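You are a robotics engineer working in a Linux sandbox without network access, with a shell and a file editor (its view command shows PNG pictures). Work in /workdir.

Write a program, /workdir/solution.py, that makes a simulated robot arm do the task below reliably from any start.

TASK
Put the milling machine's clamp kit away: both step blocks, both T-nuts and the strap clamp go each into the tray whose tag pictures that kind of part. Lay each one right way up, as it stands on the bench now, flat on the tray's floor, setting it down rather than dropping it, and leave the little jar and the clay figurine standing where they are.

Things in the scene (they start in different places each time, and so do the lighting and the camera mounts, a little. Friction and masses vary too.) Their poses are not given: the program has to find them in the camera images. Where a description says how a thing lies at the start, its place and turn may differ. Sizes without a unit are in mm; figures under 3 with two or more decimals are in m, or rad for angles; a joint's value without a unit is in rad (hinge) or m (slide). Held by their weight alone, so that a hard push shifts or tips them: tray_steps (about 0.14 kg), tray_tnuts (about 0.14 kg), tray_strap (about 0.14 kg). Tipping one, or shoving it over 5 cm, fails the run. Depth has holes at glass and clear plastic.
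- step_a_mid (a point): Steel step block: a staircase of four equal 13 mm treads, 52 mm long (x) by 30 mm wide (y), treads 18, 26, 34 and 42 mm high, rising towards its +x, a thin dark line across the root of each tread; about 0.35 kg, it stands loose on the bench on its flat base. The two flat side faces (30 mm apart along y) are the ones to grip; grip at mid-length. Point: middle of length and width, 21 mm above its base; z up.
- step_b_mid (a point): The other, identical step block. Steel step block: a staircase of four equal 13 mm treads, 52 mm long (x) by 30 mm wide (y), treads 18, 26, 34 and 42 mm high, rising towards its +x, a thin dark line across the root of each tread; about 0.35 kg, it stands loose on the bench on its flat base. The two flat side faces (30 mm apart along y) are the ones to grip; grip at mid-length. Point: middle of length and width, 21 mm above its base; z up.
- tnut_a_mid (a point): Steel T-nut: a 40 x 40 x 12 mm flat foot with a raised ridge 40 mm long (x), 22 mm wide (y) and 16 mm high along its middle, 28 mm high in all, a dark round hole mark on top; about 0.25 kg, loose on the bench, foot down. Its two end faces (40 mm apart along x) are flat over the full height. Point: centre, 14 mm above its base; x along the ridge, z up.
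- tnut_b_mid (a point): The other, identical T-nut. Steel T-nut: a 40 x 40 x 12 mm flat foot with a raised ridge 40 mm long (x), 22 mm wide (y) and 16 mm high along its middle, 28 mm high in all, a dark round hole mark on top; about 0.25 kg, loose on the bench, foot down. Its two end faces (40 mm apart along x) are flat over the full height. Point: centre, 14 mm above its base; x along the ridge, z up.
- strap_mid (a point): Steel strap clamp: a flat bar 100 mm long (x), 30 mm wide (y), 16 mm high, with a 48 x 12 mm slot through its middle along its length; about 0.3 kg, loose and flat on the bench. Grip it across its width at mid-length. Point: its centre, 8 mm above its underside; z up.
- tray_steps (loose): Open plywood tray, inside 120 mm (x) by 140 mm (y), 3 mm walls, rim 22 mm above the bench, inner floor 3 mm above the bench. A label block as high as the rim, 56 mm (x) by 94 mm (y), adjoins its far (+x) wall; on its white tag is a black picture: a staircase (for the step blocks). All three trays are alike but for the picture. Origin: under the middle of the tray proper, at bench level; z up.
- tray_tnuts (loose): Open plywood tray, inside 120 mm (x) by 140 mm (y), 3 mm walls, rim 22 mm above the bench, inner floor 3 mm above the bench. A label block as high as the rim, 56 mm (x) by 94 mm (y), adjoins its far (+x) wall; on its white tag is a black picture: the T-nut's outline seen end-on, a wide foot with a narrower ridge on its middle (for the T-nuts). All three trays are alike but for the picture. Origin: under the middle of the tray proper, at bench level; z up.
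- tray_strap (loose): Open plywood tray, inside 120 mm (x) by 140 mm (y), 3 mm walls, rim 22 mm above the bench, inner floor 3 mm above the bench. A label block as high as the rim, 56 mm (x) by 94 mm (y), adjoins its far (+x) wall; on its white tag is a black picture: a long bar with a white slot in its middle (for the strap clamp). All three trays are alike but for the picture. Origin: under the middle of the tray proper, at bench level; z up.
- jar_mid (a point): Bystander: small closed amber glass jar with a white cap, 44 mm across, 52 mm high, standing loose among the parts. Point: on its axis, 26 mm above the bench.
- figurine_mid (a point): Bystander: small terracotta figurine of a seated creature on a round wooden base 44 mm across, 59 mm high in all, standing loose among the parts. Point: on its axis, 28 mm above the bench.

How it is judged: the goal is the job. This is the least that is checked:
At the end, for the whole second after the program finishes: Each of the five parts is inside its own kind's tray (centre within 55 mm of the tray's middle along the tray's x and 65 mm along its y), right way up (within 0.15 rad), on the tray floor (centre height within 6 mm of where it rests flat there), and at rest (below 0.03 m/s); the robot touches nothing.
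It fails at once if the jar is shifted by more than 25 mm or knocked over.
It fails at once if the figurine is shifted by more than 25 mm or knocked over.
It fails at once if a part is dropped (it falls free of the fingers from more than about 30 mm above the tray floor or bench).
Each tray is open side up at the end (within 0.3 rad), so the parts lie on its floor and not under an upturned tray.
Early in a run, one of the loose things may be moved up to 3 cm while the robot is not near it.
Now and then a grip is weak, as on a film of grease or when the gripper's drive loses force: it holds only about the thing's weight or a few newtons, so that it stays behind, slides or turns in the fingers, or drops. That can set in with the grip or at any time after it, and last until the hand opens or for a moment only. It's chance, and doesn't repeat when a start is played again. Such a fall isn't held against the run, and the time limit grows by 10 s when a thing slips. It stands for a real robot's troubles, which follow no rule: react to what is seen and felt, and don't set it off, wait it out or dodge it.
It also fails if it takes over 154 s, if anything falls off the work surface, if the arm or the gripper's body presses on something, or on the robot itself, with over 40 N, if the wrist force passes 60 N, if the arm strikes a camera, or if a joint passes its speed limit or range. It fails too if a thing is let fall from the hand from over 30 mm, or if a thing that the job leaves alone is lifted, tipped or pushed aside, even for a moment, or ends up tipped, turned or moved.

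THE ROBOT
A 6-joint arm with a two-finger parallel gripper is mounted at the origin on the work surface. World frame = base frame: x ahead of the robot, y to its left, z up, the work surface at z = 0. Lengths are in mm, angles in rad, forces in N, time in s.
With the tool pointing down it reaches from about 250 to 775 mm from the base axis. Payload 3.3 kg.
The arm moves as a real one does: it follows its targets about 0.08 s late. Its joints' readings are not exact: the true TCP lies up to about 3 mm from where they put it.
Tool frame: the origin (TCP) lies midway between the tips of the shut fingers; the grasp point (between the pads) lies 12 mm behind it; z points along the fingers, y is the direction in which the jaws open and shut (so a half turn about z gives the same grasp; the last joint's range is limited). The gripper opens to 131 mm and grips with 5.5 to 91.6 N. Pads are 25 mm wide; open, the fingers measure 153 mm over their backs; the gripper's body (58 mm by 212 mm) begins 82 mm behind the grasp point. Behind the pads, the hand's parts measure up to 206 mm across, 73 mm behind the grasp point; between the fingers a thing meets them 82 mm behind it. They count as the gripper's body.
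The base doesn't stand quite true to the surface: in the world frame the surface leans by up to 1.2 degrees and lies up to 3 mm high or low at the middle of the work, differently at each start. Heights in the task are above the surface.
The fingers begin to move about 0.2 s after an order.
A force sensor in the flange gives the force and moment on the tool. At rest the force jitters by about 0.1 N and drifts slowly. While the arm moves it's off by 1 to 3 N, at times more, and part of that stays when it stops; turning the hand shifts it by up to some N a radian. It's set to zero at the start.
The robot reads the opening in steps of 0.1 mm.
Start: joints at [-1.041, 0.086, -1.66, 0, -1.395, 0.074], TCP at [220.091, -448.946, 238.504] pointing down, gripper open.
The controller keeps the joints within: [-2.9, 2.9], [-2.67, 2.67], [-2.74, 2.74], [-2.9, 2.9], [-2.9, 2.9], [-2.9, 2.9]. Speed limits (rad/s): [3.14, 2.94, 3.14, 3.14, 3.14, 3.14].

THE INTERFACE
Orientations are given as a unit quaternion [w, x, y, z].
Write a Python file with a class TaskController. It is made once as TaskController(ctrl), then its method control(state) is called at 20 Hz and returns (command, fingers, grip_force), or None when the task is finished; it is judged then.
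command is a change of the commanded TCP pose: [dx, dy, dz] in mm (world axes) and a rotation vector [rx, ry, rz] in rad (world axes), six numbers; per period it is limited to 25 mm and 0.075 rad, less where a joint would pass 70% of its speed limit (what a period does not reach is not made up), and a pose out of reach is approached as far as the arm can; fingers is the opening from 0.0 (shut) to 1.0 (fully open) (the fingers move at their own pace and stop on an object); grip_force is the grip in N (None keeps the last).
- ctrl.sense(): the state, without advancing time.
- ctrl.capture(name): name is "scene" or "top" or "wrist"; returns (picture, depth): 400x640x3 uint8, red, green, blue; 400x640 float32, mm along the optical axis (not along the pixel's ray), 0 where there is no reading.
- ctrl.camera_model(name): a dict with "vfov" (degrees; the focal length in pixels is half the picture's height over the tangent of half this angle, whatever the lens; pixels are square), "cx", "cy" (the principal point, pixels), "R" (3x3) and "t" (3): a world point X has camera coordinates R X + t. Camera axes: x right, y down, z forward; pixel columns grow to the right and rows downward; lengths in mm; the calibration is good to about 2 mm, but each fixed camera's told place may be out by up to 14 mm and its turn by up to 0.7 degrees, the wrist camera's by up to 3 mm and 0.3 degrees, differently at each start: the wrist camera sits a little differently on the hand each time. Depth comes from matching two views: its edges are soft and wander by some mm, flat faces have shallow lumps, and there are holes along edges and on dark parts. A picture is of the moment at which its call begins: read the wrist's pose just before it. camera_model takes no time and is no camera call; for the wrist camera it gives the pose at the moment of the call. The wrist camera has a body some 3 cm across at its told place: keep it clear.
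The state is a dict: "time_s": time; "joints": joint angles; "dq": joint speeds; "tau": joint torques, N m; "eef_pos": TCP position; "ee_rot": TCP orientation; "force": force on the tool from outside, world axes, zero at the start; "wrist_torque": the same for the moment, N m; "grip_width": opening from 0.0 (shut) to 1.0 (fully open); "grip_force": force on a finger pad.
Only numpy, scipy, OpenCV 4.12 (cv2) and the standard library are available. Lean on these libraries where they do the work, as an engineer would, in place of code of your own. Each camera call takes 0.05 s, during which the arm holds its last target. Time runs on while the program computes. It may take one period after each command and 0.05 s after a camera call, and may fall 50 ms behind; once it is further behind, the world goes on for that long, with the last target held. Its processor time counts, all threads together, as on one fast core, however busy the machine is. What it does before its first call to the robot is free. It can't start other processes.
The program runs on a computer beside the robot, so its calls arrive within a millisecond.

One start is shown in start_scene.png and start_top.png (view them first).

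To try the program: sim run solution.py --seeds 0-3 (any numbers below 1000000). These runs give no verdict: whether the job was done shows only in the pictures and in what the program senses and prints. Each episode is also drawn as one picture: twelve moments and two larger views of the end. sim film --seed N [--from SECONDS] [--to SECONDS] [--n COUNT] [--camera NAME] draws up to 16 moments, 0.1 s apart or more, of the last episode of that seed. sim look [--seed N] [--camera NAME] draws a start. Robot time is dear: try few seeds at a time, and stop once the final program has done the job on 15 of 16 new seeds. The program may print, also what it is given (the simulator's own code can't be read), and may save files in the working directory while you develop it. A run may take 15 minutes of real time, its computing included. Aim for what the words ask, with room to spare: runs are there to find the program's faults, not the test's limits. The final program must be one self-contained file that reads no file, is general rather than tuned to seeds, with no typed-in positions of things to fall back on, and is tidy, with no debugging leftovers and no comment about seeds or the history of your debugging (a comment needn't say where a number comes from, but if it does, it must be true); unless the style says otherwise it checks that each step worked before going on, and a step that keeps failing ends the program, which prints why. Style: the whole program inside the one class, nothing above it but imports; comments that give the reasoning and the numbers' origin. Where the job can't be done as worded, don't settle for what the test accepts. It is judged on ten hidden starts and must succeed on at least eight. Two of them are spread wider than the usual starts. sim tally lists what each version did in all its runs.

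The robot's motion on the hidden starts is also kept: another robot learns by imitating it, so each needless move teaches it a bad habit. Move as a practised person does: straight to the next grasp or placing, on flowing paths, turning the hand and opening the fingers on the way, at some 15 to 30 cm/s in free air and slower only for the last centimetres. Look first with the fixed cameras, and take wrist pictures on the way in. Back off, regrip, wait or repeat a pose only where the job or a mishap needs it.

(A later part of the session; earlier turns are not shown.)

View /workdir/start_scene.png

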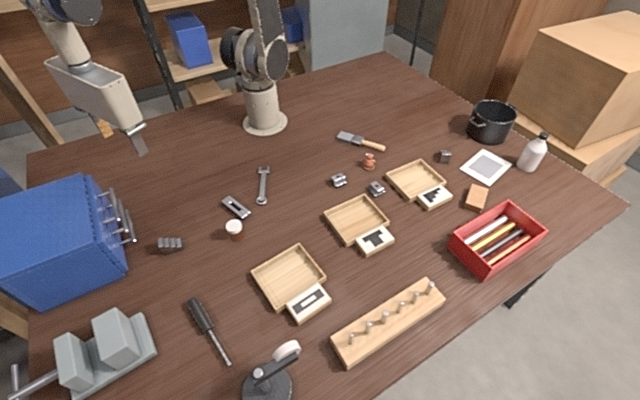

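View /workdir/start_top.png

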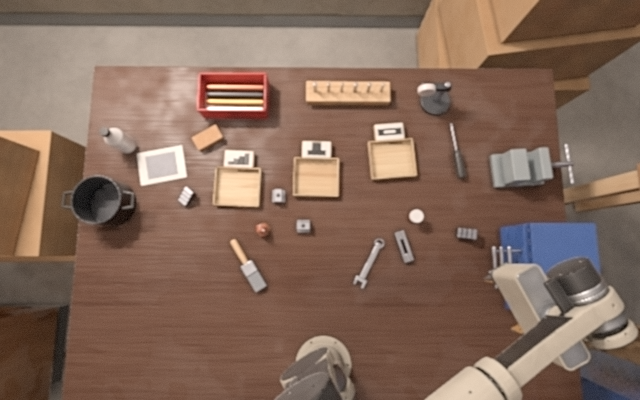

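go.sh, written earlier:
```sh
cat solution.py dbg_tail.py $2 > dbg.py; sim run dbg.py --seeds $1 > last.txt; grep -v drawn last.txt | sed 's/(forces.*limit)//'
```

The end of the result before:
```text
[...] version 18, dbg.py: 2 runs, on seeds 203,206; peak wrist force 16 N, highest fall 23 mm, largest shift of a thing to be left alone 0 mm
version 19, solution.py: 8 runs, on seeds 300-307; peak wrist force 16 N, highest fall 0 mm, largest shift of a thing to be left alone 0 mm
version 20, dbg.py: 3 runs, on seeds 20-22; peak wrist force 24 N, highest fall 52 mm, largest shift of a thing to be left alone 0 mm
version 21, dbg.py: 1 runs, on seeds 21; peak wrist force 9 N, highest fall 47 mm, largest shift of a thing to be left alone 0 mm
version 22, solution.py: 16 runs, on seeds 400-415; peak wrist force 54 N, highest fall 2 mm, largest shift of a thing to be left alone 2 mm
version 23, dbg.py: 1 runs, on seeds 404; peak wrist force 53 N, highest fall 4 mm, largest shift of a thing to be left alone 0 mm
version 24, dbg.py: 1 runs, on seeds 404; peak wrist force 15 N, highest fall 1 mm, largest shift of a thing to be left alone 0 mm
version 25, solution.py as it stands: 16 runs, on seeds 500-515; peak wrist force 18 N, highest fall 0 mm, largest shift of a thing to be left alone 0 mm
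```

```bash
cd /workdir; for s in 100 101 102 103; do sim film --seed $s --camera top --n 4 | tail -1; done; ls -t pics | head -5; ls data | grep -E "10[0-3]"; for s in 100 101 102 103; do echo == $s; grep -iE "slip|room|stop|blocked|trouble|seen" data/r$s.txt 2>/dev/null | head; done
```

```text
picture: /workdir/pics/part_8_100.png
picture: /workdir/pics/part_9_101.png
picture: /workdir/pics/part_10_102.png
picture: /workdir/pics/part_11_103.png
part_11_103.png
part_10_102.png
part_9_101.png
part_8_100.png
part_7_506.png
== 100
== 101
== 102
== 103
```

```bash
cd /workdir; python3 -c "
import cv2,numpy as np
ims=[cv2.imread(f'pics/part_{8+i}_{100+i}.png') for i in range(4)]
print([i.shape for i in ims]); cv2.imwrite('pics/z.png',np.vstack(ims))"; ls data | head -30; cat go.sh
```

View /workdir/pics/z.png

```text
[(900, 1200, 3), (900, 1200, 3), (900, 1200, 3), (900, 1200, 3)]
move.pkl
p0_1126.pkl
p1_1127.pkl
p2_1878.pkl
p3_1876.pkl
p4_1875.pkl
p5_1881.pkl
p6_3268.pkl
p7_3265.pkl
p8_3271.pkl
p9_3274.pkl
r10935.pkl
r10935.txt
cat solution.py dbg_tail.py $2 > dbg.py; sim run dbg.py --seeds $1 > last.txt; grep -v drawn last.txt | sed 's/(forces.*limit)//'
```

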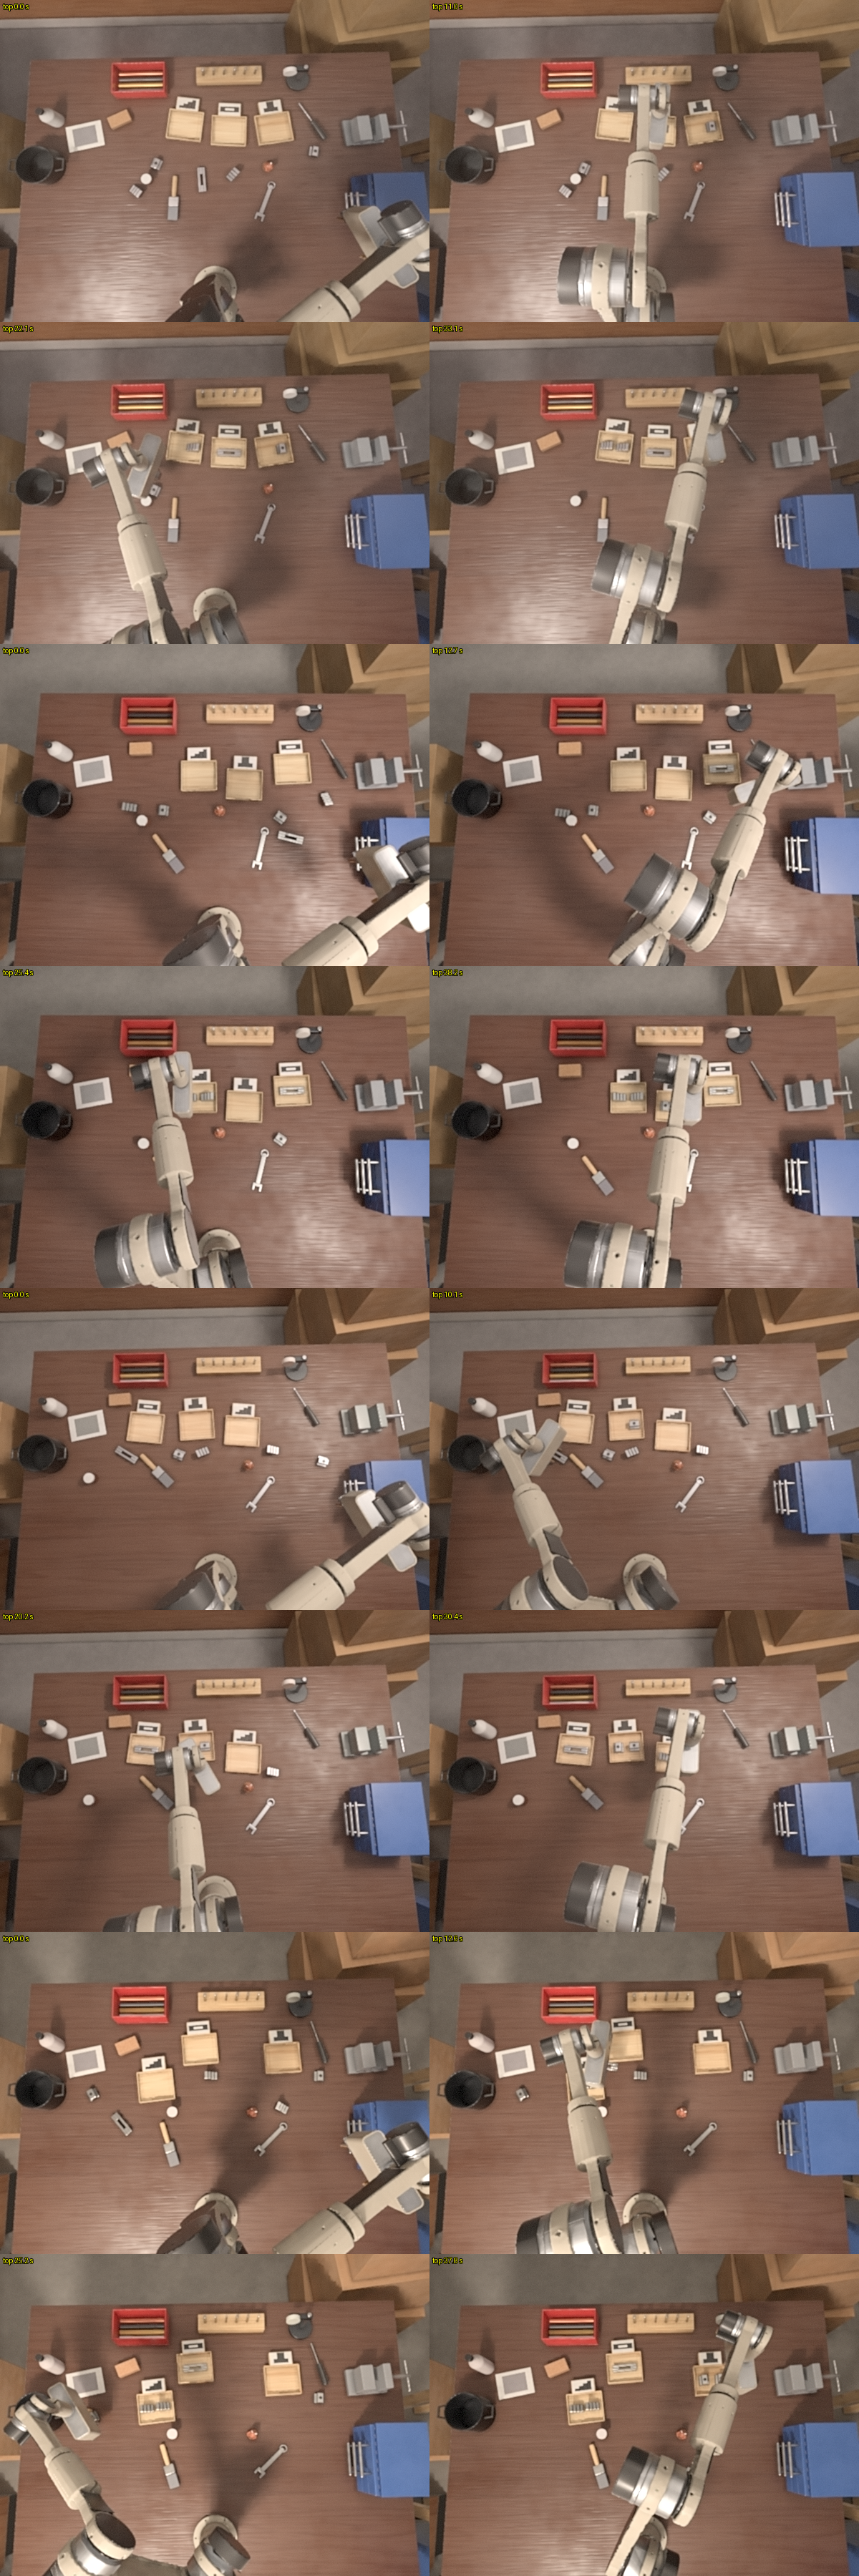

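```bash
cd /workdir; python3 -c "
import cv2,numpy as np
for i,(x,y) in enumerate([(204,250),(198,246)]):
    im=cv2.imread(f'pics/part_{8+i}_{100+i}.png')
    fr=[im[r*450:(r+1)*450,c*600:(c+1)*600] for r in (0,1) for c in (0,1)]
    t=fr[0][y-8:y+9,x-8:x+9]
    for f in fr:
        w=f[y-20:y+21,x-20:x+21]
        g=cv2.resize(w,None,fx=8,fy=8,interpolation=cv2.INTER_CUBIC); tt=cv2.resize(t,None,fx=8,fy=8,interpolation=cv2.INTER_CUBIC)
        r=cv2.matchTemplate(g,tt,cv2.TM_CCOEFF_NORMED);_,m,_,l=cv2.minMaxLoc(r);print(100+i,round(m,2),np.array(l)/8-12)
"; sim film --seed 101 --camera wrist --from 16 --to 24 --n 16 | tail -1
```

View /workdir/pics/part_12_101.png

```bash
cd /workdir; sed -n 135,470p solution.py
```

```text
100 1.0 [0. 0.]
100 1.0 [0. 0.]
100 0.9 [0.25 0.5 ]
100 0.99 [0. 0.]
101 1.0 [0. 0.]
101 0.98 [0.125 0.   ]
101 0.99 [2.  1.5]
101 0.99 [2.    1.375]
picture: /workdir/pics/part_12_101.png
```

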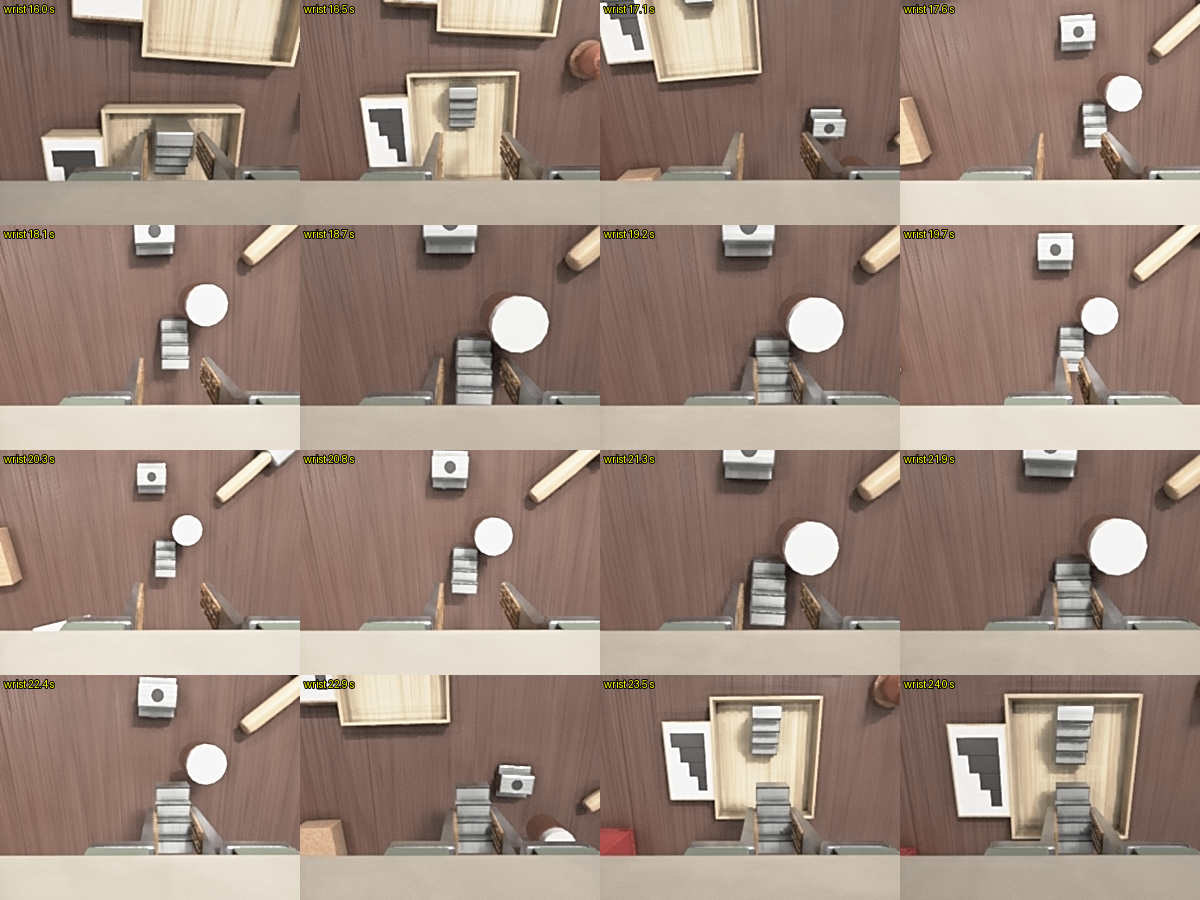

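```text
            if part.trouble:
                return part

        def empty_travel(order):
            starts = [self.lead[:2]] + [self.trays[part.kind].p[:2] for part in order]
            return sum(np.linalg.norm(part.p[:2] - xy) for part, xy in zip(order, starts))

        return min(itertools.permutations(ready), key=empty_travel)[0]

    def pick(self, part):
        """Go to the part, look at it and grip it. Returns what went wrong, if anything."""
        lined_up = not part.lost
        if part.lost:
            # Keep the heading, and go high enough for a wide view.
            over = np.r_[part.p[:2], 0, self.lead[3], 0]
            gate = self.fly(over, self.GRIPS[part.kind][0][1] + 2 * self.GRIP_GAPS[0], at_least=135)
            self.path.pop()        # stay at the top of the arc
            yield from self.finish_path()
        else:
            gate = self.approach(part)
            if not self.top_errors:
                # Until the top camera's error is known the aim may be 3 cm out, so an
                # early picture corrects it, if the part comes into sight on the way.
                while self.path and np.linalg.norm((self.lead - gate)[:2]) > 50:
                    if self.in_sight(part):
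                        if (yield from self.look_for(part)):
                            gate = self.approach(part)
                        break
                    yield
            yield from self.come_over(gate)
        for last_look in (False, True):
            far_above = self.hand_pose(self.state)[0][2] > 145
            if not (yield from self.look_for(part)):
                self.search_on(part)
                return "not found where it was expected"
            if self.is_stowed(part) and self.leaves_room(part):
                part.stowed = True
                return None
            # A hand that has lined up on its way here keeps that grasp unless it proves cramped.
            grasp = self.best_grasp(part, from_afar=False, turn_cost=4 if lined_up else 1)
            part.hemmed_in = grasp is None
            if part.hemmed_in:
                part.stowed = self.is_stowed(part)
                part.lost = not part.stowed
                return "no room for the fingers"
            if last_look or not (lined_up and far_above):
                break
            # Something tall kept the hand high, and from there the part may yet be moved
            # before the fingers arrive: take another picture on the way down.
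            lower = np.r_[grasp.pose[:2], 65, grasp.pose[3:]]
            yield from self.descend(lower, gate, grasp.opening, [(0, self.VERTICAL)])
            gate = lower
            yield from self.come_over(gate, below=65)

        yield from self.descend(grasp.pose, gate, grasp.opening, [(14, self.VERTICAL), (0, self.CLOSE_IN)])
        self.force = self.CARRY_FORCE
        if not (yield from self.reach_down(grasp.opening)):
            part.lost, part.failed = True, part.failed + [grasp]
            return "the fingers met something on the way down"
        yield from self.fingers_still()
        if not -3 < self.width() - grasp.width < 2:       # a tray wall would add 3
            yield from self.open_to(grasp.opening)
            part.lost, part.failed = True, part.failed + [grasp]
            return "the grip missed"
        hand = self.hand_rotation(grasp.pose)
        R, p = hand.T @ part.R, hand.T @ (part.p - grasp.pose[:3])
        # The pads square up a part that leaned sideways.
        face = R[:, np.argmax(np.abs(R[1]))]
        square = Rotation.align_vectors([[0, np.sign(face[1]), 0]], [face])[0].as_matrix()
        self.held = SimpleNamespace(kind=part.kind, width=self.width(), R=square @ R, p=square @ p,
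                                    move_only=grasp.move_only, source=part.p[:2])
        self.erase(self.near_map, part.kind, part.R, part.p)
        return None

    def approach(self, part):
        """Set off for the likely grasp, turning the hand and the fingers to suit on the way."""
        grasp = self.best_grasp(part, from_afar=True, turn_cost=1) or self.grasps(part, turn_cost=1)[0]
        return self.fly(grasp.pose, grasp.width + 2 * self.GRIP_GAPS[0], above=40)

    def reach_down(self, opening):
        """Follow the descent and start to close. Returns False if the fingers land on something."""
        free, since_end = self.state["force"][2], 0
        while since_end < 8:
            yield
            since_end += not self.path
            if since_end == 3:
                # The fingers start 0.2 s after the order, just as the hand settles.
                self.opening = 0.0
            if self.state["force"][2] - free > 12 and self.width() > opening - 2:
                self.opening = opening
                self.halt()
                return False
        return True

    def put(self, part):
        """Carry the held part to its tray and set it down. Returns what went wrong, if anything."""
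        tray = self.trays[part.kind]
        spot, in_tray = self.choose_spot(part)
        gate = self.fly(spot, above=22)
        yield from self.come_over(gate)

        # One picture shows both how the part sits in the fingers and where the tray is.
        for second_look in (False, True):
            if second_look:
                # The load may hide too much of the tray: try from higher up.
                self.steer([(gate + [0, 0, 90, 0, 0], self.VERTICAL)])
                yield from self.finish_path()
            if self.slipped():
                return self.lose(part)
            view = self.picture("wrist")
            in_hand = self.check_load(view)
            yield
            if not in_hand:
                return self.lose(part)
            self.chart(view)
            if not in_tray or self.locate_tray(view, tray) or abs(spot[4]) > self.SLIGHT_PITCH:
                break
        else:
            raise RuntimeError(f"the {part.kind} tray is not where it was")
        yield
        spot, _ = self.choose_spot(part, view, try_tray=in_tray)
        # The floor's height is known to about 1 mm. The last stretch is felt out, as
        # far down as the fingertips stay clear.
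        beyond = np.clip(spot[2] - self.TRAY_FLOOR - 2 - 12.5 * abs(np.sin(spot[4])), 3, 15)
        stages = [(18, self.VERTICAL), (3, self.CLOSE_IN), (-beyond, self.TOUCH)]
        yield from self.descend(spot, gate, None, stages)
        touched = yield from self.touch_down(spot)
        if self.slipped():
            return self.lose(part)

        tcp, hand = self.hand_pose(self.state)
        part.R, part.p = hand @ self.held.R, tcp + hand @ self.held.p
        width, self.held = self.held.width, None
        yield from self.open_to(width + 2 * self.RELEASE_GAP)
        view = self.picture("wrist")
        self.steer([(self.lead + [0, 0, 35, 0, 0], self.VERTICAL)])
        yield
        fit = self.fit(view, part.kind, part.R, part.p, np.eye(6))
        yield
        self.chart(view)
        if fit.good:
            self.adopt(part, fit)
        part.stowed = fit.good and self.is_stowed(part)
        part.lost = not part.stowed
        if part.stowed:
            return None
        return "not yet flat in its tray" if touched else "no floor felt under it"

    def touch_down(self, spot):
        """Follow the descent until the floor takes the part's weight."""
        forces = deque(maxlen=5)
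        for _ in self.finish_path():
            yield
            height = self.hand_pose(self.state)[0][2] - spot[2]
            if height < 45:
                self.force = self.EASED_FORCE
            forces.append(self.state["force"][2])
            # The sensor is off by up to 3 N at speed, but quiet at a creep.
            if forces[-1] - np.median(forces) > (2.5 if height < 3 else 7):
                self.halt()
                return True
            if self.slipped():
                self.halt()        # or the shut fingers would come down on it
                break
        return False

    def lose(self, part):
        """The part has left the fingers: slow down, and expect it under the hand."""
        part.p = np.r_[self.hand_pose(self.state)[0][:2], 0]
        self.opening = self.held.width + 2 * self.RELEASE_GAP
        part.lost, self.held = True, None
        self.path.clear()
        return "slipped from the fingers"

    def search_on(self, part):
        """Decide where to look next for a part that a wrist picture did not show."""
        spare = next((s for s in self.spares if s.kind == part.kind), None)
        if not part.lost:
            part.lost = True       # the same place again, from higher up
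        elif part.glimpse is not None and np.linalg.norm((part.glimpse - part.p)[:2]) > 25:
            part.p = part.glimpse
        elif part.top is not None and spare:
            # Never seen from close by: the top camera may have mistaken something for it.
            self.spares = [s for s in self.spares if s is not spare]
            part.R, part.p, part.top = spare.R, spare.p + self.top_error(), spare.p
            part.lost = False
        else:
            # The hand hides what lies behind it, so step back, then to the sides.
            angle = self.lead[3] + np.pi + 2.1 * part.misses
            part.p = part.p + (70 + 40 * part.misses) * np.array([np.cos(angle), np.sin(angle), 0])
            part.misses += 1
        radius = np.hypot(part.p[0], part.p[1])
        part.p = part.p * np.clip(radius, 290, 750) / radius

    def withdraw(self):
        self.steer([(np.r_[self.lead[:2], max(self.lead[2], 100), self.lead[3], 0], self.VERTICAL)])
        yield from self.finish_path()

    def is_stowed(self, part):
        tray = self.trays[part.kind]
        corners = (self.corners(part.kind, part.R, part.p) - tray.p) @ tray.R
        return bool(part.R[2, 2] > 0.999 and abs(part.p[2] - self.TRAY_FLOOR) < 3
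                    and (np.abs(corners[:, :2]) < [63, 73]).all())

    def leaves_room(self, part):
        """A part that fell into its tray may stay, unless it blocks the way for its twin."""
        tray = self.trays[part.kind]
        if all(p.stowed for p in self.parts if p.kind == part.kind and p is not part):
            return True
        across = ((self.corners(part.kind, part.R, part.p) - tray.p) @ tray.R)[:, 1]
        return across.min() > 0 or across.max() < 0

    # ------------------------------------------------------ grasps and placings

    def grasps(self, part, turn_cost):
        """Hand poses for the part's grips, the preferred ones with little turning first."""
        tray, found = self.trays[part.kind], []
        for axis, width, point, penalty in self.GRIPS[part.kind]:
            jaw = part.R[:, axis]
            # The T-nut's ridge can be gripped only from above, where its foot is out of the way.
            if abs(jaw[2]) > 0.45 or (width == 22 and part.R[2, 2] < 0.98):
                continue
            for heading in self.headings(np.arctan2(jaw[1], jaw[0]) + np.pi / 2, part.p):
                pose = np.r_[part.p + part.R @ point, heading, 0]
                tilt = self.tilt(self.hand_rotation(pose).T @ part.R)
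                # Options as (pitch, whether the part is only to be moved, extra cost).
                # A slight lean takes the gripper's body 25 mm away from a tall neighbour.
                options = [(0.0, axis == 2, 0)]
                if part.R[2, 2] > 0.999:
                    options += [(side * 0.95 * self.SLIGHT_PITCH, False, 12) for side in (-1, 1)]
                if abs(tilt) > 0.6 and axis != 2:
                    # Toppled: grip it near its middle with the hand leaning, and lean the other
                    # way to put it down; failing that, move it to where the arm can do so.
                    # 14 mm keeps the corners of the leaning tips clear.
                    pose[:3] = part.p + part.R @ [point[0], 0, 13]
                    pose[2] = max(pose[2], 14 + self.corners(part.kind, part.R, part.p)[:, 2].min())
                    options = [(np.clip(-tilt / 2, -self.MAX_PITCH, self.MAX_PITCH), False, 0), (0.0, True, 20)]
                onward = np.abs(self.headings(self.yaw(tray.R) + np.pi / 2, tray.p) - heading).min()
                failures = sum(old.width == width and abs(old.pose[3] - heading) < 0.4 for old in part.failed)
                cost = penalty + 10 * (abs(jaw[2]) + failures) + turn_cost * abs(heading - self.lead[3]) + onward
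                for pitch, move_only, extra in options:
                    dip = 12.5 * abs(np.sin(pitch)) if abs(tilt) <= 0.6 else 0      # of the tips' corners
                    found.append(SimpleNamespace(pose=np.r_[pose[:2], pose[2] + dip, heading, pitch],
                                                 width=width, move_only=move_only, cost=cost + extra))
        found = [grasp for grasp in found if self.within_reach(grasp.pose)[0]]
        if not found:
            raise RuntimeError(f"a {part.kind} lies where the hand cannot grip it")
        return sorted(found, key=lambda grasp: grasp.cost)

    def best_grasp(self, part, from_afar, turn_cost):
        """The cheapest grasp with room for the hand, narrowed or shifted if need be.

        From afar the part's place is less sure, so more of its surroundings count as its own.
        """
        heights = self.height_map()
        self.erase(heights, part.kind, part.R, part.p, rim=15 if from_afar else 5)
        # The map loses thin walls and whatever touches the part; the models make up for that.
        located = [thing for thing in self.parts + list(self.trays.values())
                   if thing is not part and thing.top is None and not thing.lost and not from_afar]
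        points = np.vstack([self.map_points(heights, 4.5)] + [self.outline(thing) for thing in located])
        points = points[np.linalg.norm(points[:, :2] - part.p[:2], axis=1) < 220]
        best, least = None, np.inf
        for grasp in self.grasps(part, turn_cost):
            hand = self.hand_rotation(grasp.pose)
            # Shift along the part, by up to a quarter of its length, or grip its top 9 mm only.
            ahead = np.array([np.cos(grasp.pose[3]), np.sin(grasp.pose[3]), 0])
            along = part.R[:, np.argmax(np.abs(ahead @ part.R))]
            corners = self.corners(part.kind, part.R, part.p)
            shifts = [shift for shift in (0, -6, 6, -12, 12, -24, 24) if abs(shift) <= np.ptp(corners @ along) / 4]
            upright = part.R[2, 2] > 0.8
            rises = [0] if upright else [0, max(0, corners[:, 2].max() - 9 - grasp.pose[2])]
            for gap, shift, rise in itertools.product(self.GRIP_GAPS, shifts, rises):
                cost = grasp.cost + 0.08 * (self.GRIP_GAPS[0] - gap) + 0.015 * shift ** 2 + 0.5 * rise
                if cost >= least:
                    continue
                pose = grasp.pose + np.r_[shift * along + [0, 0, rise], 0, 0]
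                opening = grasp.width + 2 * gap
                tips = pose[2] - 12.5 * abs(np.sin(pose[4]))
                if tips < 4:
                    continue
                in_way = points[points[:, 2] > tips - 1]
                room = self.room(in_way, pose[None, :3], hand, self.hand_boxes(grasp.width, opening))[0]
                # The map's cells and its trimmed edges can hide 2 mm of a thing.
                cost += 0.2 * max(0, 9 - room) + 1.5 * max(0, 6 - room)
                if room > 2 and cost < least:
                    best = SimpleNamespace(pose=pose, width=grasp.width, move_only=grasp.move_only, opening=opening)
                    least = cost
        return best

    def choose_spot(self, part, view=None, try_tray=True):
        """The hand pose that sets the held part down level, and whether that is in its tray.

        It goes on the bench first if one lean cannot right it, or if the tray has no room for that.
        """
        if self.held.move_only:
            return self.bench_spot(0.0), False
        tilt = self.tilt(self.held.R)
        pitch = np.clip(tilt, -self.MAX_PITCH, self.MAX_PITCH) if abs(tilt) > 0.09 else 0.0
        # A leaning camera may not see the tray, so it must have been seen from close by before.
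        placeable = abs(pitch) <= self.SLIGHT_PITCH or self.trays[part.kind].top is None
        if try_tray and placeable and abs(tilt - pitch) < 0.3:
            spot = self.tray_spot(part, pitch, view)
            if spot is not None:
                return spot, True
        return self.bench_spot(pitch), False

    def tray_spot(self, part, pitch, view):
        """Jaws along the tray's x; a pair side by side, spaced evenly at 34 mm off the middle."""
        tray = self.trays[part.kind]
        mates = [other for other in self.parts if other.stowed and other.kind == part.kind]
        points = np.vstack([self.outline(thing) for thing in [tray] + mates])
        if view is not None:
            # Add whatever solid thing the picture shows well inside the walls.
            solid = cv2.morphologyEx(np.nan_to_num(view.grid), cv2.MORPH_OPEN, np.ones((2, 2), np.uint8))
            seen = self.map_points(solid, 10)
            seen = seen[(np.abs((seen - tray.p) @ tray.R)[:, :2] < [50, 60]).all(axis=1)]
            points = np.vstack([points, seen[::2]])
        grid = np.array(list(itertools.product(range(-32, 33, 8), [0, *range(-46, 47, 4)], [self.TRAY_FLOOR])))
        slot = 34 if self.COUNTS[part.kind] == 2 else 0
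        costs = 0.1 * np.hypot(grid[:, 0], np.abs(grid[:, 1]) - slot)
        for turn in (np.pi / 2, 0):
            for heading in self.headings(self.yaw(tray.R) + turn, tray.p):
                spot = self.roomiest(grid @ tray.R.T + tray.p, costs, heading, pitch, points, enough=8)
                if spot is not None:
                    return spot
        return None

    def bench_spot(self, pitch):
        """A bare patch of bench near the pick-up, at which the hand can later lean both ways."""
        source = np.r_[self.held.source, 0]
        places = source + list(itertools.product(range(-210, 211, 30), range(-210, 211, 30), [0]))
        places = places[places[:, 0] > 200]
        for tray in self.trays.values():
            places = places[(np.abs((places - tray.p) @ tray.R)[:, :2] > [100, 110]).any(axis=1)]
        points = self.map_points(self.height_map(), 4.5, pool=4)
        points = points[np.linalg.norm(points - source, axis=1) < 500]
```

```bash
cd /workdir; sim film --seed 101 --camera wrist --from 21.5 --to 23.0 --n 16 | tail -1; sim film --seed 101 --camera scene --from 17.6 --to 23.2 --n 16 | tail -1; sed -n 470,760p solution.py
```

View /workdir/pics/part_13_101.png

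```text
picture: /workdir/pics/part_13_101.png
picture: /workdir/pics/part_14_101.png
        points = points[np.linalg.norm(points - source, axis=1) < 500]
        # A part held between base and top will be gripped the other way next.
        quarter = np.pi / 2 if abs(self.held.R[1, 2]) > 0.7 else 0
        for heading in self.lead[3] + np.array([0, 0.8, -0.8, 1.6, -1.6]):
            later = min(self.headings(heading + quarter, source),
                        key=lambda h: abs(h - np.arctan2(source[1], source[0])))
            costs = 0.05 * np.linalg.norm(places - source, axis=1)
            for lean in (-self.MAX_PITCH, self.MAX_PITCH):
                poses = np.c_[places[:, :2], np.tile([15, later, lean], (len(places), 1))]
                costs[~self.within_reach(poses)] = np.inf
                if self.held.move_only:
                    room = self.room(points, poses[:, :3], self.hand_rotation(poses[0]), self.hand_boxes(0, 76))
                    costs += 4 * np.maximum(0, 15 - room)
            spot = self.roomiest(places, costs, heading, pitch, points, enough=30)
            if spot is not None:
                return spot
        raise RuntimeError(f"no room to set the {self.held.kind} down")

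    def roomiest(self, places, costs, heading, pitch, points, enough):
        """Of the places for the held part's middle, the best with room for it and the hand."""
        hand = self.hand_rotation([0, 0, 0, heading, pitch])
        corners = self.corners(self.held.kind, hand @ self.held.R, hand @ self.held.p)
        middle = (corners.min(axis=0) + corners.max(axis=0)) / 2
        height = max(-corners[:, 2].min(), 2 + 12.5 * abs(np.sin(pitch)))
        tcps = places + [-middle[0], -middle[1], height]
        level = self.hand_rotation([0, 0, 0, heading, 0])
        flat = corners @ level
        column = np.array([[np.r_[flat.min(axis=0)[:2], -300], np.r_[flat.max(axis=0)[:2], 300]]])
        boxes = self.hand_boxes(self.held.width, self.held.width + 2 * self.RELEASE_GAP)
        room = np.minimum(self.room(points, tcps, level, column), self.room(points, tcps, hand, boxes))
        # Between equal places, take the nearer.
        costs = (costs + np.maximum(0, enough - room)
                 + 0.002 * np.linalg.norm(tcps[:, :2] - self.lead[:2], axis=1))
        poses = np.c_[tcps, np.tile([heading, pitch], (len(tcps), 1))]
        costs[(room < 0.4 * enough) | ~self.within_reach(poses)] = np.inf
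        return poses[np.argmin(costs)] if np.isfinite(costs).any() else None

    def headings(self, heading, p):
        """The heading and its half turns, as far as the last joint allows at p; nearest first."""
        turns = heading + np.pi * np.arange(-3, 4)
        turns = turns[np.abs(turns - np.arctan2(p[1], p[0])) < self.MAX_TWIST]
        return turns[np.argsort(np.abs(turns - self.lead[3]))]

    @staticmethod
    def yaw(R):
        return np.arctan2(R[1, 0], R[0, 0])

    def within_reach(self, poses):
        """Which hand poses the arm can take, clear of its joint limits and singularities.

        The lengths are fitted to the arm's joint readings. Its sideways offsets, some
        50 mm, are left to the margins.
        """
        shoulder, upper, fore, tool = 279.0, 392.0, 472.0, 348.0
        poses = np.atleast_2d(poses)
        hand = Rotation.from_euler("ZXY", np.c_[poses[:, 3], np.full(len(poses), np.pi), poses[:, 4]])
        x, y, z = (poses[:, :3] - hand.apply([0, 0, tool]) - [0, 0, shoulder]).T
        span = np.sqrt(x ** 2 + y ** 2 + z ** 2)
        droop = np.arccos(np.clip((span ** 2 + fore ** 2 - upper ** 2) / (2 * span * fore), -1, 1))
        forearm = Rotation.from_euler("ZY", np.c_[np.arctan2(y, x), np.arccos(z / span) + droop])
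        roll, bend, twist = (forearm.inv() * hand * Rotation.from_euler("z", np.pi)).as_euler("ZYZ").T
        azimuth = np.arctan2(poses[:, 1], poses[:, 0])
        return ((span < 810) & (np.hypot(x, y) > 235) & (np.hypot(poses[:, 0], poses[:, 1]) > 235)
                & (bend > 0.3) & (np.abs(roll) < 1.7) & (np.abs(twist) < 2.7)
                & (np.abs(poses[:, 3] - azimuth) < self.MAX_TWIST))

    @staticmethod
    def tilt(R):
        """The hand pitch that would stand a part upright, given its rotation in the hand."""
        return np.arctan2(R[0, 2], -R[2, 2])

    @staticmethod
    def hand_boxes(width, opening):
        """Fingers, body and camera in the tool frame, each drawn out towards the arm.

        The fingers' boxes take in their stroke from `width` to `opening`, so that no
        tray wall gets pinched with the part. Sizes are the robot description's and the
        camera's place is from its model; body and camera get some 6 mm more.
        """
        inner, outer = width / 2, opening / 2 + 11
        return np.array([(-12.5, inner, -400, 12.5, outer, 6), (-12.5, -outer, -400, 12.5, -inner, 6),
                         (-35, -112, -400, 35, 112, -79), (0, -45, -400, 105, 3, -160)]).reshape(-1, 2, 3)

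    @staticmethod
    def room(points, origins, R, boxes):
        """For each origin, the least distance from the points to the boxes placed there."""
        if not len(points):
            return np.full(len(origins), np.inf)
        if R[2, 2] > -0.99:
            # A leaning hand can meet the side of a thing as well as its top.
            points = np.vstack([points[points[:, 2] > drop] - [0, 0, drop] for drop in range(0, 200, 20)])
        local = ((points @ R).T[:, None] - (origins @ R).T[..., None]).astype(np.float32)
        least = np.inf
        for low, high in boxes.astype(np.float32)[..., None, None]:
            outside = np.maximum(np.maximum(low - local, local - high), 0)
            least = np.minimum(least, (outside ** 2).sum(axis=0).min(axis=1))
        return np.sqrt(least)

    # ------------------------------------------------------------------- paths

    def fly(self, target, opening=None, above=0.0, at_least=0.0):
        """Plan an arc to the gate: the lowest pose over the target that clears all around it.

        The arc ends `above` higher than the gate, or `at_least` so high, and then comes
        down onto it, which leaves time for a picture. A load is taken round tall things,
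        where that is not much longer, so that it cannot fall on the jar or the figurine.
        Returns the gate.
        """
        start = self.lead.copy()
        points = self.map_points(self.height_map(), 26, pool=4)
        span = target - start
        length = np.linalg.norm(span[:2])
        points = points[np.linalg.norm(points[:, :2] - (start + span / 2)[:2], axis=1) < length / 2 + 260]
        share = np.linspace(0, 1, 13)
        side = np.array([-span[1], span[0], 0, 0, 0]) / max(length, 1)
        width = max(self.width(), opening or 0)
        best, least = None, np.inf
        for bow in (0, 40, -40, 80, -80) if self.held and length > 120 else (0,):
            poses = start + np.outer(share, span) + np.outer(bow * np.sin(np.pi * share), side)
            if bow and not self.within_reach(poses[1:-1]).all():
                continue
            poses[:, 2], overflown = self.headroom(poses, points, width)
            cost = np.linalg.norm(np.diff(poses[:, :2], axis=0), axis=1).sum() + 150 * overflown
            if cost < least:
                best, least = poses, cost
        gate = best[-1].copy()
        best[0, 2] = max(best[0, 2], start[2])
        best[-1, 2] = max(gate[2] + above, at_least)
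        # The upper hull of the needed heights: no dips between obstacles.
        hull = ConvexHull(np.vstack([np.c_[share, best[:, 2]], [[0, -1], [1, -1]]])).vertices
        hull = np.sort(hull[hull < len(share)])
        best[:, 2] = np.interp(share, share[hull], best[hull, 2])
        self.steer([(best[0], self.VERTICAL, opening)] + [(pose, self.CRUISE) for pose in best[1:]]
                   + [(gate, 0.7 * self.VERTICAL)])
        return gate

    def headroom(self, poses, points, opening):
        """The least safe TCP height at each pose, and whether a load passes over anything tall."""
        margin = 38.0      # sideways: a thing may have been moved 30 mm since it was seen
        clear = 18.0       # upward: covers the rounding of the path's corners
        dx, dy = (points[None, :, :2] - poses[:, None, :2]).transpose(2, 0, 1)
        cos, sin = np.cos(poses[:, 3:4]), np.sin(poses[:, 3:4])
        x, y, h = np.abs(dx * cos + dy * sin), np.abs(dy * cos - dx * sin), points[:, 2]
        lean = np.abs(np.sin(poses[:, 4:5]))
        half_x, hang = 12.5, 12.5 * lean
        if self.held:
            corners = self.corners(self.held.kind, self.held.R, self.held.p)
            half_x = np.abs(corners[:, 0]).max()
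            hang = corners[:, 2].max() + half_x * lean
        beside = np.maximum(x - half_x - 50 * lean, y - opening / 2 - 11)
        # Fingers and load, then the body (85 mm above the tips), then the camera (165 mm).
        # A lean brings each further out and lower.
        need = np.where(beside < margin, h + hang, 0)
        need = np.maximum(need, np.where((x < 29 + margin + 90 * lean) & (y < 106 + margin),
                                         h - 85 + 70 * lean, 0))
        need = np.maximum(need, np.where((x < 105 + margin + 110 * lean) & (y < 45 + margin),
                                         h - 165 + 160 * lean, 0))
        # The fingertips pass over the highest part, even one they have just left behind,
        # and a load passes over the trays' rims.
        lowest = np.maximum(42, 26 + hang[:, 0])
        overflown = ((beside < 15) & (h > 46))[1:-1].any()
        return np.maximum(need.max(axis=1, initial=0), lowest) + clear, overflown

    def descend(self, target, gate, opening, stages):
        """Go down onto the target in stages of (height above it, speed)."""
        off = target - gate
        if np.linalg.norm(off[:2]) > 20 or np.abs(off[3:]).max() > 0.3:
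            self.fly(target, opening)
        else:
            # Small corrections are made above the gate, so the rest is straight down.
            self.opening = self.opening if opening is None else opening
            over = np.r_[target[:2], min(gate[2], self.lead[2]), target[3:]]
            self.steer([(over, self.VERTICAL)])
        if abs(target[4]) > self.SLIGHT_PITCH:
            # Leaning can take the wrist near its singularity: see that it got there.
            yield from self.finish_path()
        for height, speed in stages:
            self.path.append((target + [0, 0, height, 0, 0], speed))

    def come_over(self, gate, below=np.inf):
        """Fly on until the hand is nearly over the gate, less than `below` above it, or the load is lost."""
        for _ in self.finish_path():
            off = self.hand_pose(self.state)[0] - gate[:3]
            near = np.hypot(off[0], off[1]) < 28 and -5 < off[2] < below
            if (near and len(self.path) <= 1) or self.slipped():
                return
            yield

    # ------------------------------------------------------------------ motion

    def start_motion(self):
        tcp, hand = self.hand_pose(self.state)
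        self.lead = np.r_[tcp, self.yaw(hand), 0]
        self.sent = (self.state["eef_pos"].copy(), self.tool_rotation(self.state))
        first = np.r_[self.state["eef_pos"], self.lead[3:], 0, 0]
        self.trail = deque([first] * len(self.smoothing), maxlen=len(self.smoothing))

    def steer(self, waypoints):
        """Replace the path by waypoints (pose, speed[, opening to take on from there])."""
        self.path = deque(waypoints)

    def halt(self):
        """Stop where the hand is now, so that a contact's force grows no further."""
        self.path.clear()
        self.lead[:3] = self.hand_pose(self.state)[0]
        here = np.r_[self.state["eef_pos"], self.trail[-1][3:]]
        self.trail.extend([here] * len(self.trail))

    def next_command(self):
        """Move the lead point one period along the path and command its smoothed trail."""
        left = self.PERIOD
        while self.path and left > 0:
            pose, speed, *opening = self.path[0]
            step = pose - self.lead
            needed = max(np.linalg.norm(step[:3]) / speed, abs(step[3]) / self.TURN_RATE,
                         2 * abs(step[4]) / self.TURN_RATE, 1e-9)
            self.lead = self.lead + step * min(1, left / needed)
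            if needed <= left:
                self.path.popleft()
                if opening and opening[0] is not None:
                    self.opening = opening[0]
            left -= needed
        R, t = self.bench_frame(self.bench)
        self.trail.append(np.r_[R @ self.lead[:3] + t, self.lead[3:], self.bench[1:]])
        smooth = self.smoothing @ np.array(self.trail)
        p, R = smooth[:3], self.bench_frame(np.r_[0, smooth[5:]])[0] @ self.hand_rotation(smooth)
        shift, turn = p - self.sent[0], Rotation.from_matrix(R @ self.sent[1].T).as_rotvec()
        # Stay inside the interface's limits per period, or the excess would be lost.
        shift *= 24 / max(np.linalg.norm(shift), 24)
        turn *= 0.07 / max(np.linalg.norm(turn), 0.07)
        self.sent = (self.sent[0] + shift, Rotation.from_rotvec(turn).as_matrix() @ self.sent[1])
        return np.r_[shift, turn]

    def wait(self, seconds):
        for _ in range(round(seconds / self.PERIOD)):
            yield

    def finish_path(self):
        while self.path:
            yield
        yield from self.wait(0.35)
        # The controller drops what a joint cannot do in time, so make up any shortfall.
        for _ in range(10):
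            actual = (self.state["eef_pos"].copy(), self.tool_rotation(self.state))
            if (np.linalg.norm(actual[0] - self.sent[0]) < 6
                    and Rotation.from_matrix(actual[1] @ self.sent[1].T).magnitude() < 0.04):
                return
            self.sent = actual
            yield from self.wait(0.25)
        raise RuntimeError("the arm cannot reach the pose it needs")

    def fingers_still(self):
        for _ in range(30):
            before = self.width()
            yield
            if abs(self.width() - before) < 0.3:
                return

    def open_to(self, opening):
        self.opening = opening
        for _ in range(40):
            yield
            if self.width() > opening - 5:
                return
        raise RuntimeError("the fingers do not open")

    def width(self):
        return self.state["grip_width"] * self.FULL_OPENING

    def slipped(self):
        """The fingers are ordered shut, so they close further as soon as the load is gone."""
        return self.held is not None and self.width() < self.held.width - 5

    # ------------------------------------------------------------------ frames

    def bench_frame(self, plane):
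        """R and t that take bench coordinates to the world."""
        R = Rotation.from_rotvec([plane[2], -plane[1], 0]).as_matrix()
        return R, self.MID_BENCH + [0, 0, plane[0]] - R @ self.MID_BENCH

    def hand_pose(self, state):
        R, t = self.bench_frame(self.bench)
        return (state["eef_pos"] - t) @ R, R.T @ self.tool_rotation(state)

    @staticmethod
    def tool_rotation(state):
        return Rotation.from_quat(np.roll(state["ee_rot"], -1)).as_matrix()

    @staticmethod
    def hand_rotation(pose):
        return Rotation.from_euler("ZXY", [pose[3], np.pi, pose[4]]).as_matrix()
```

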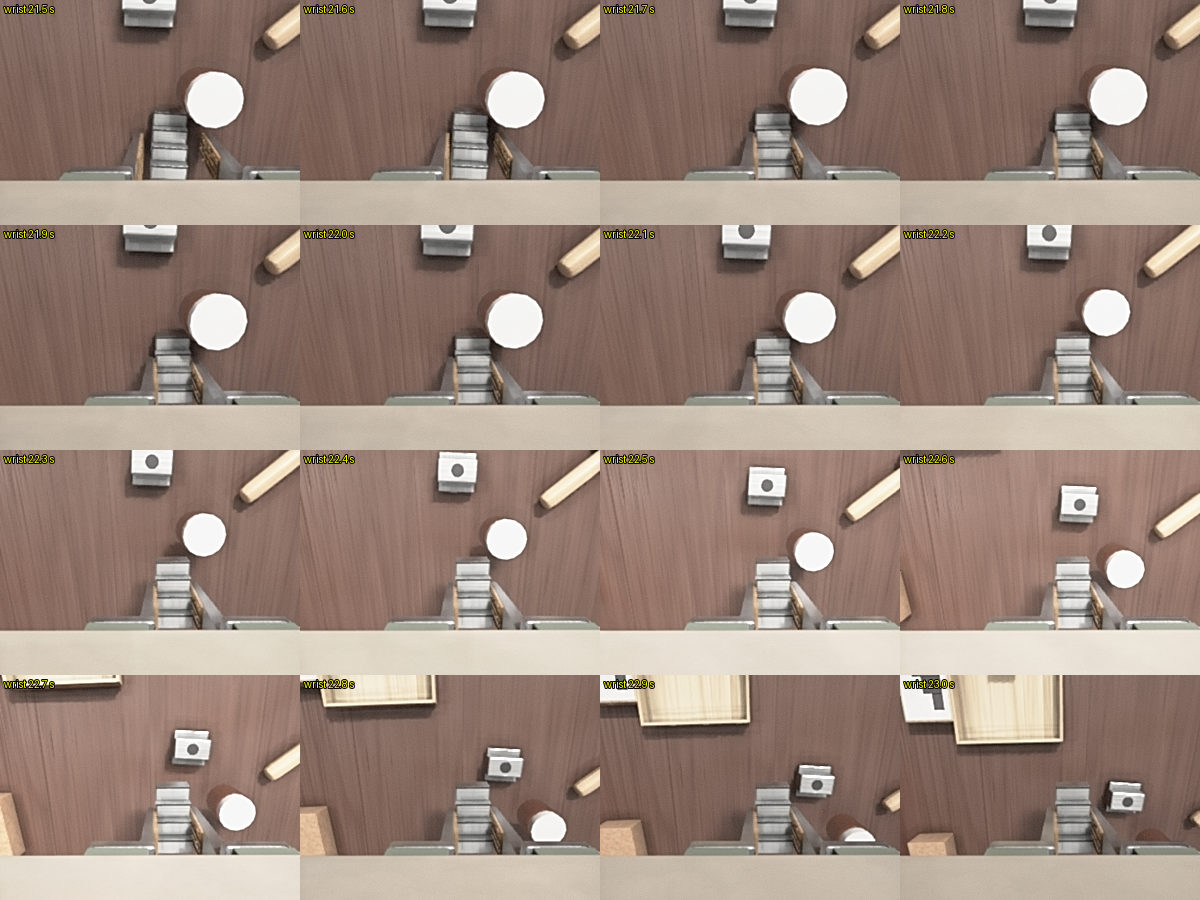

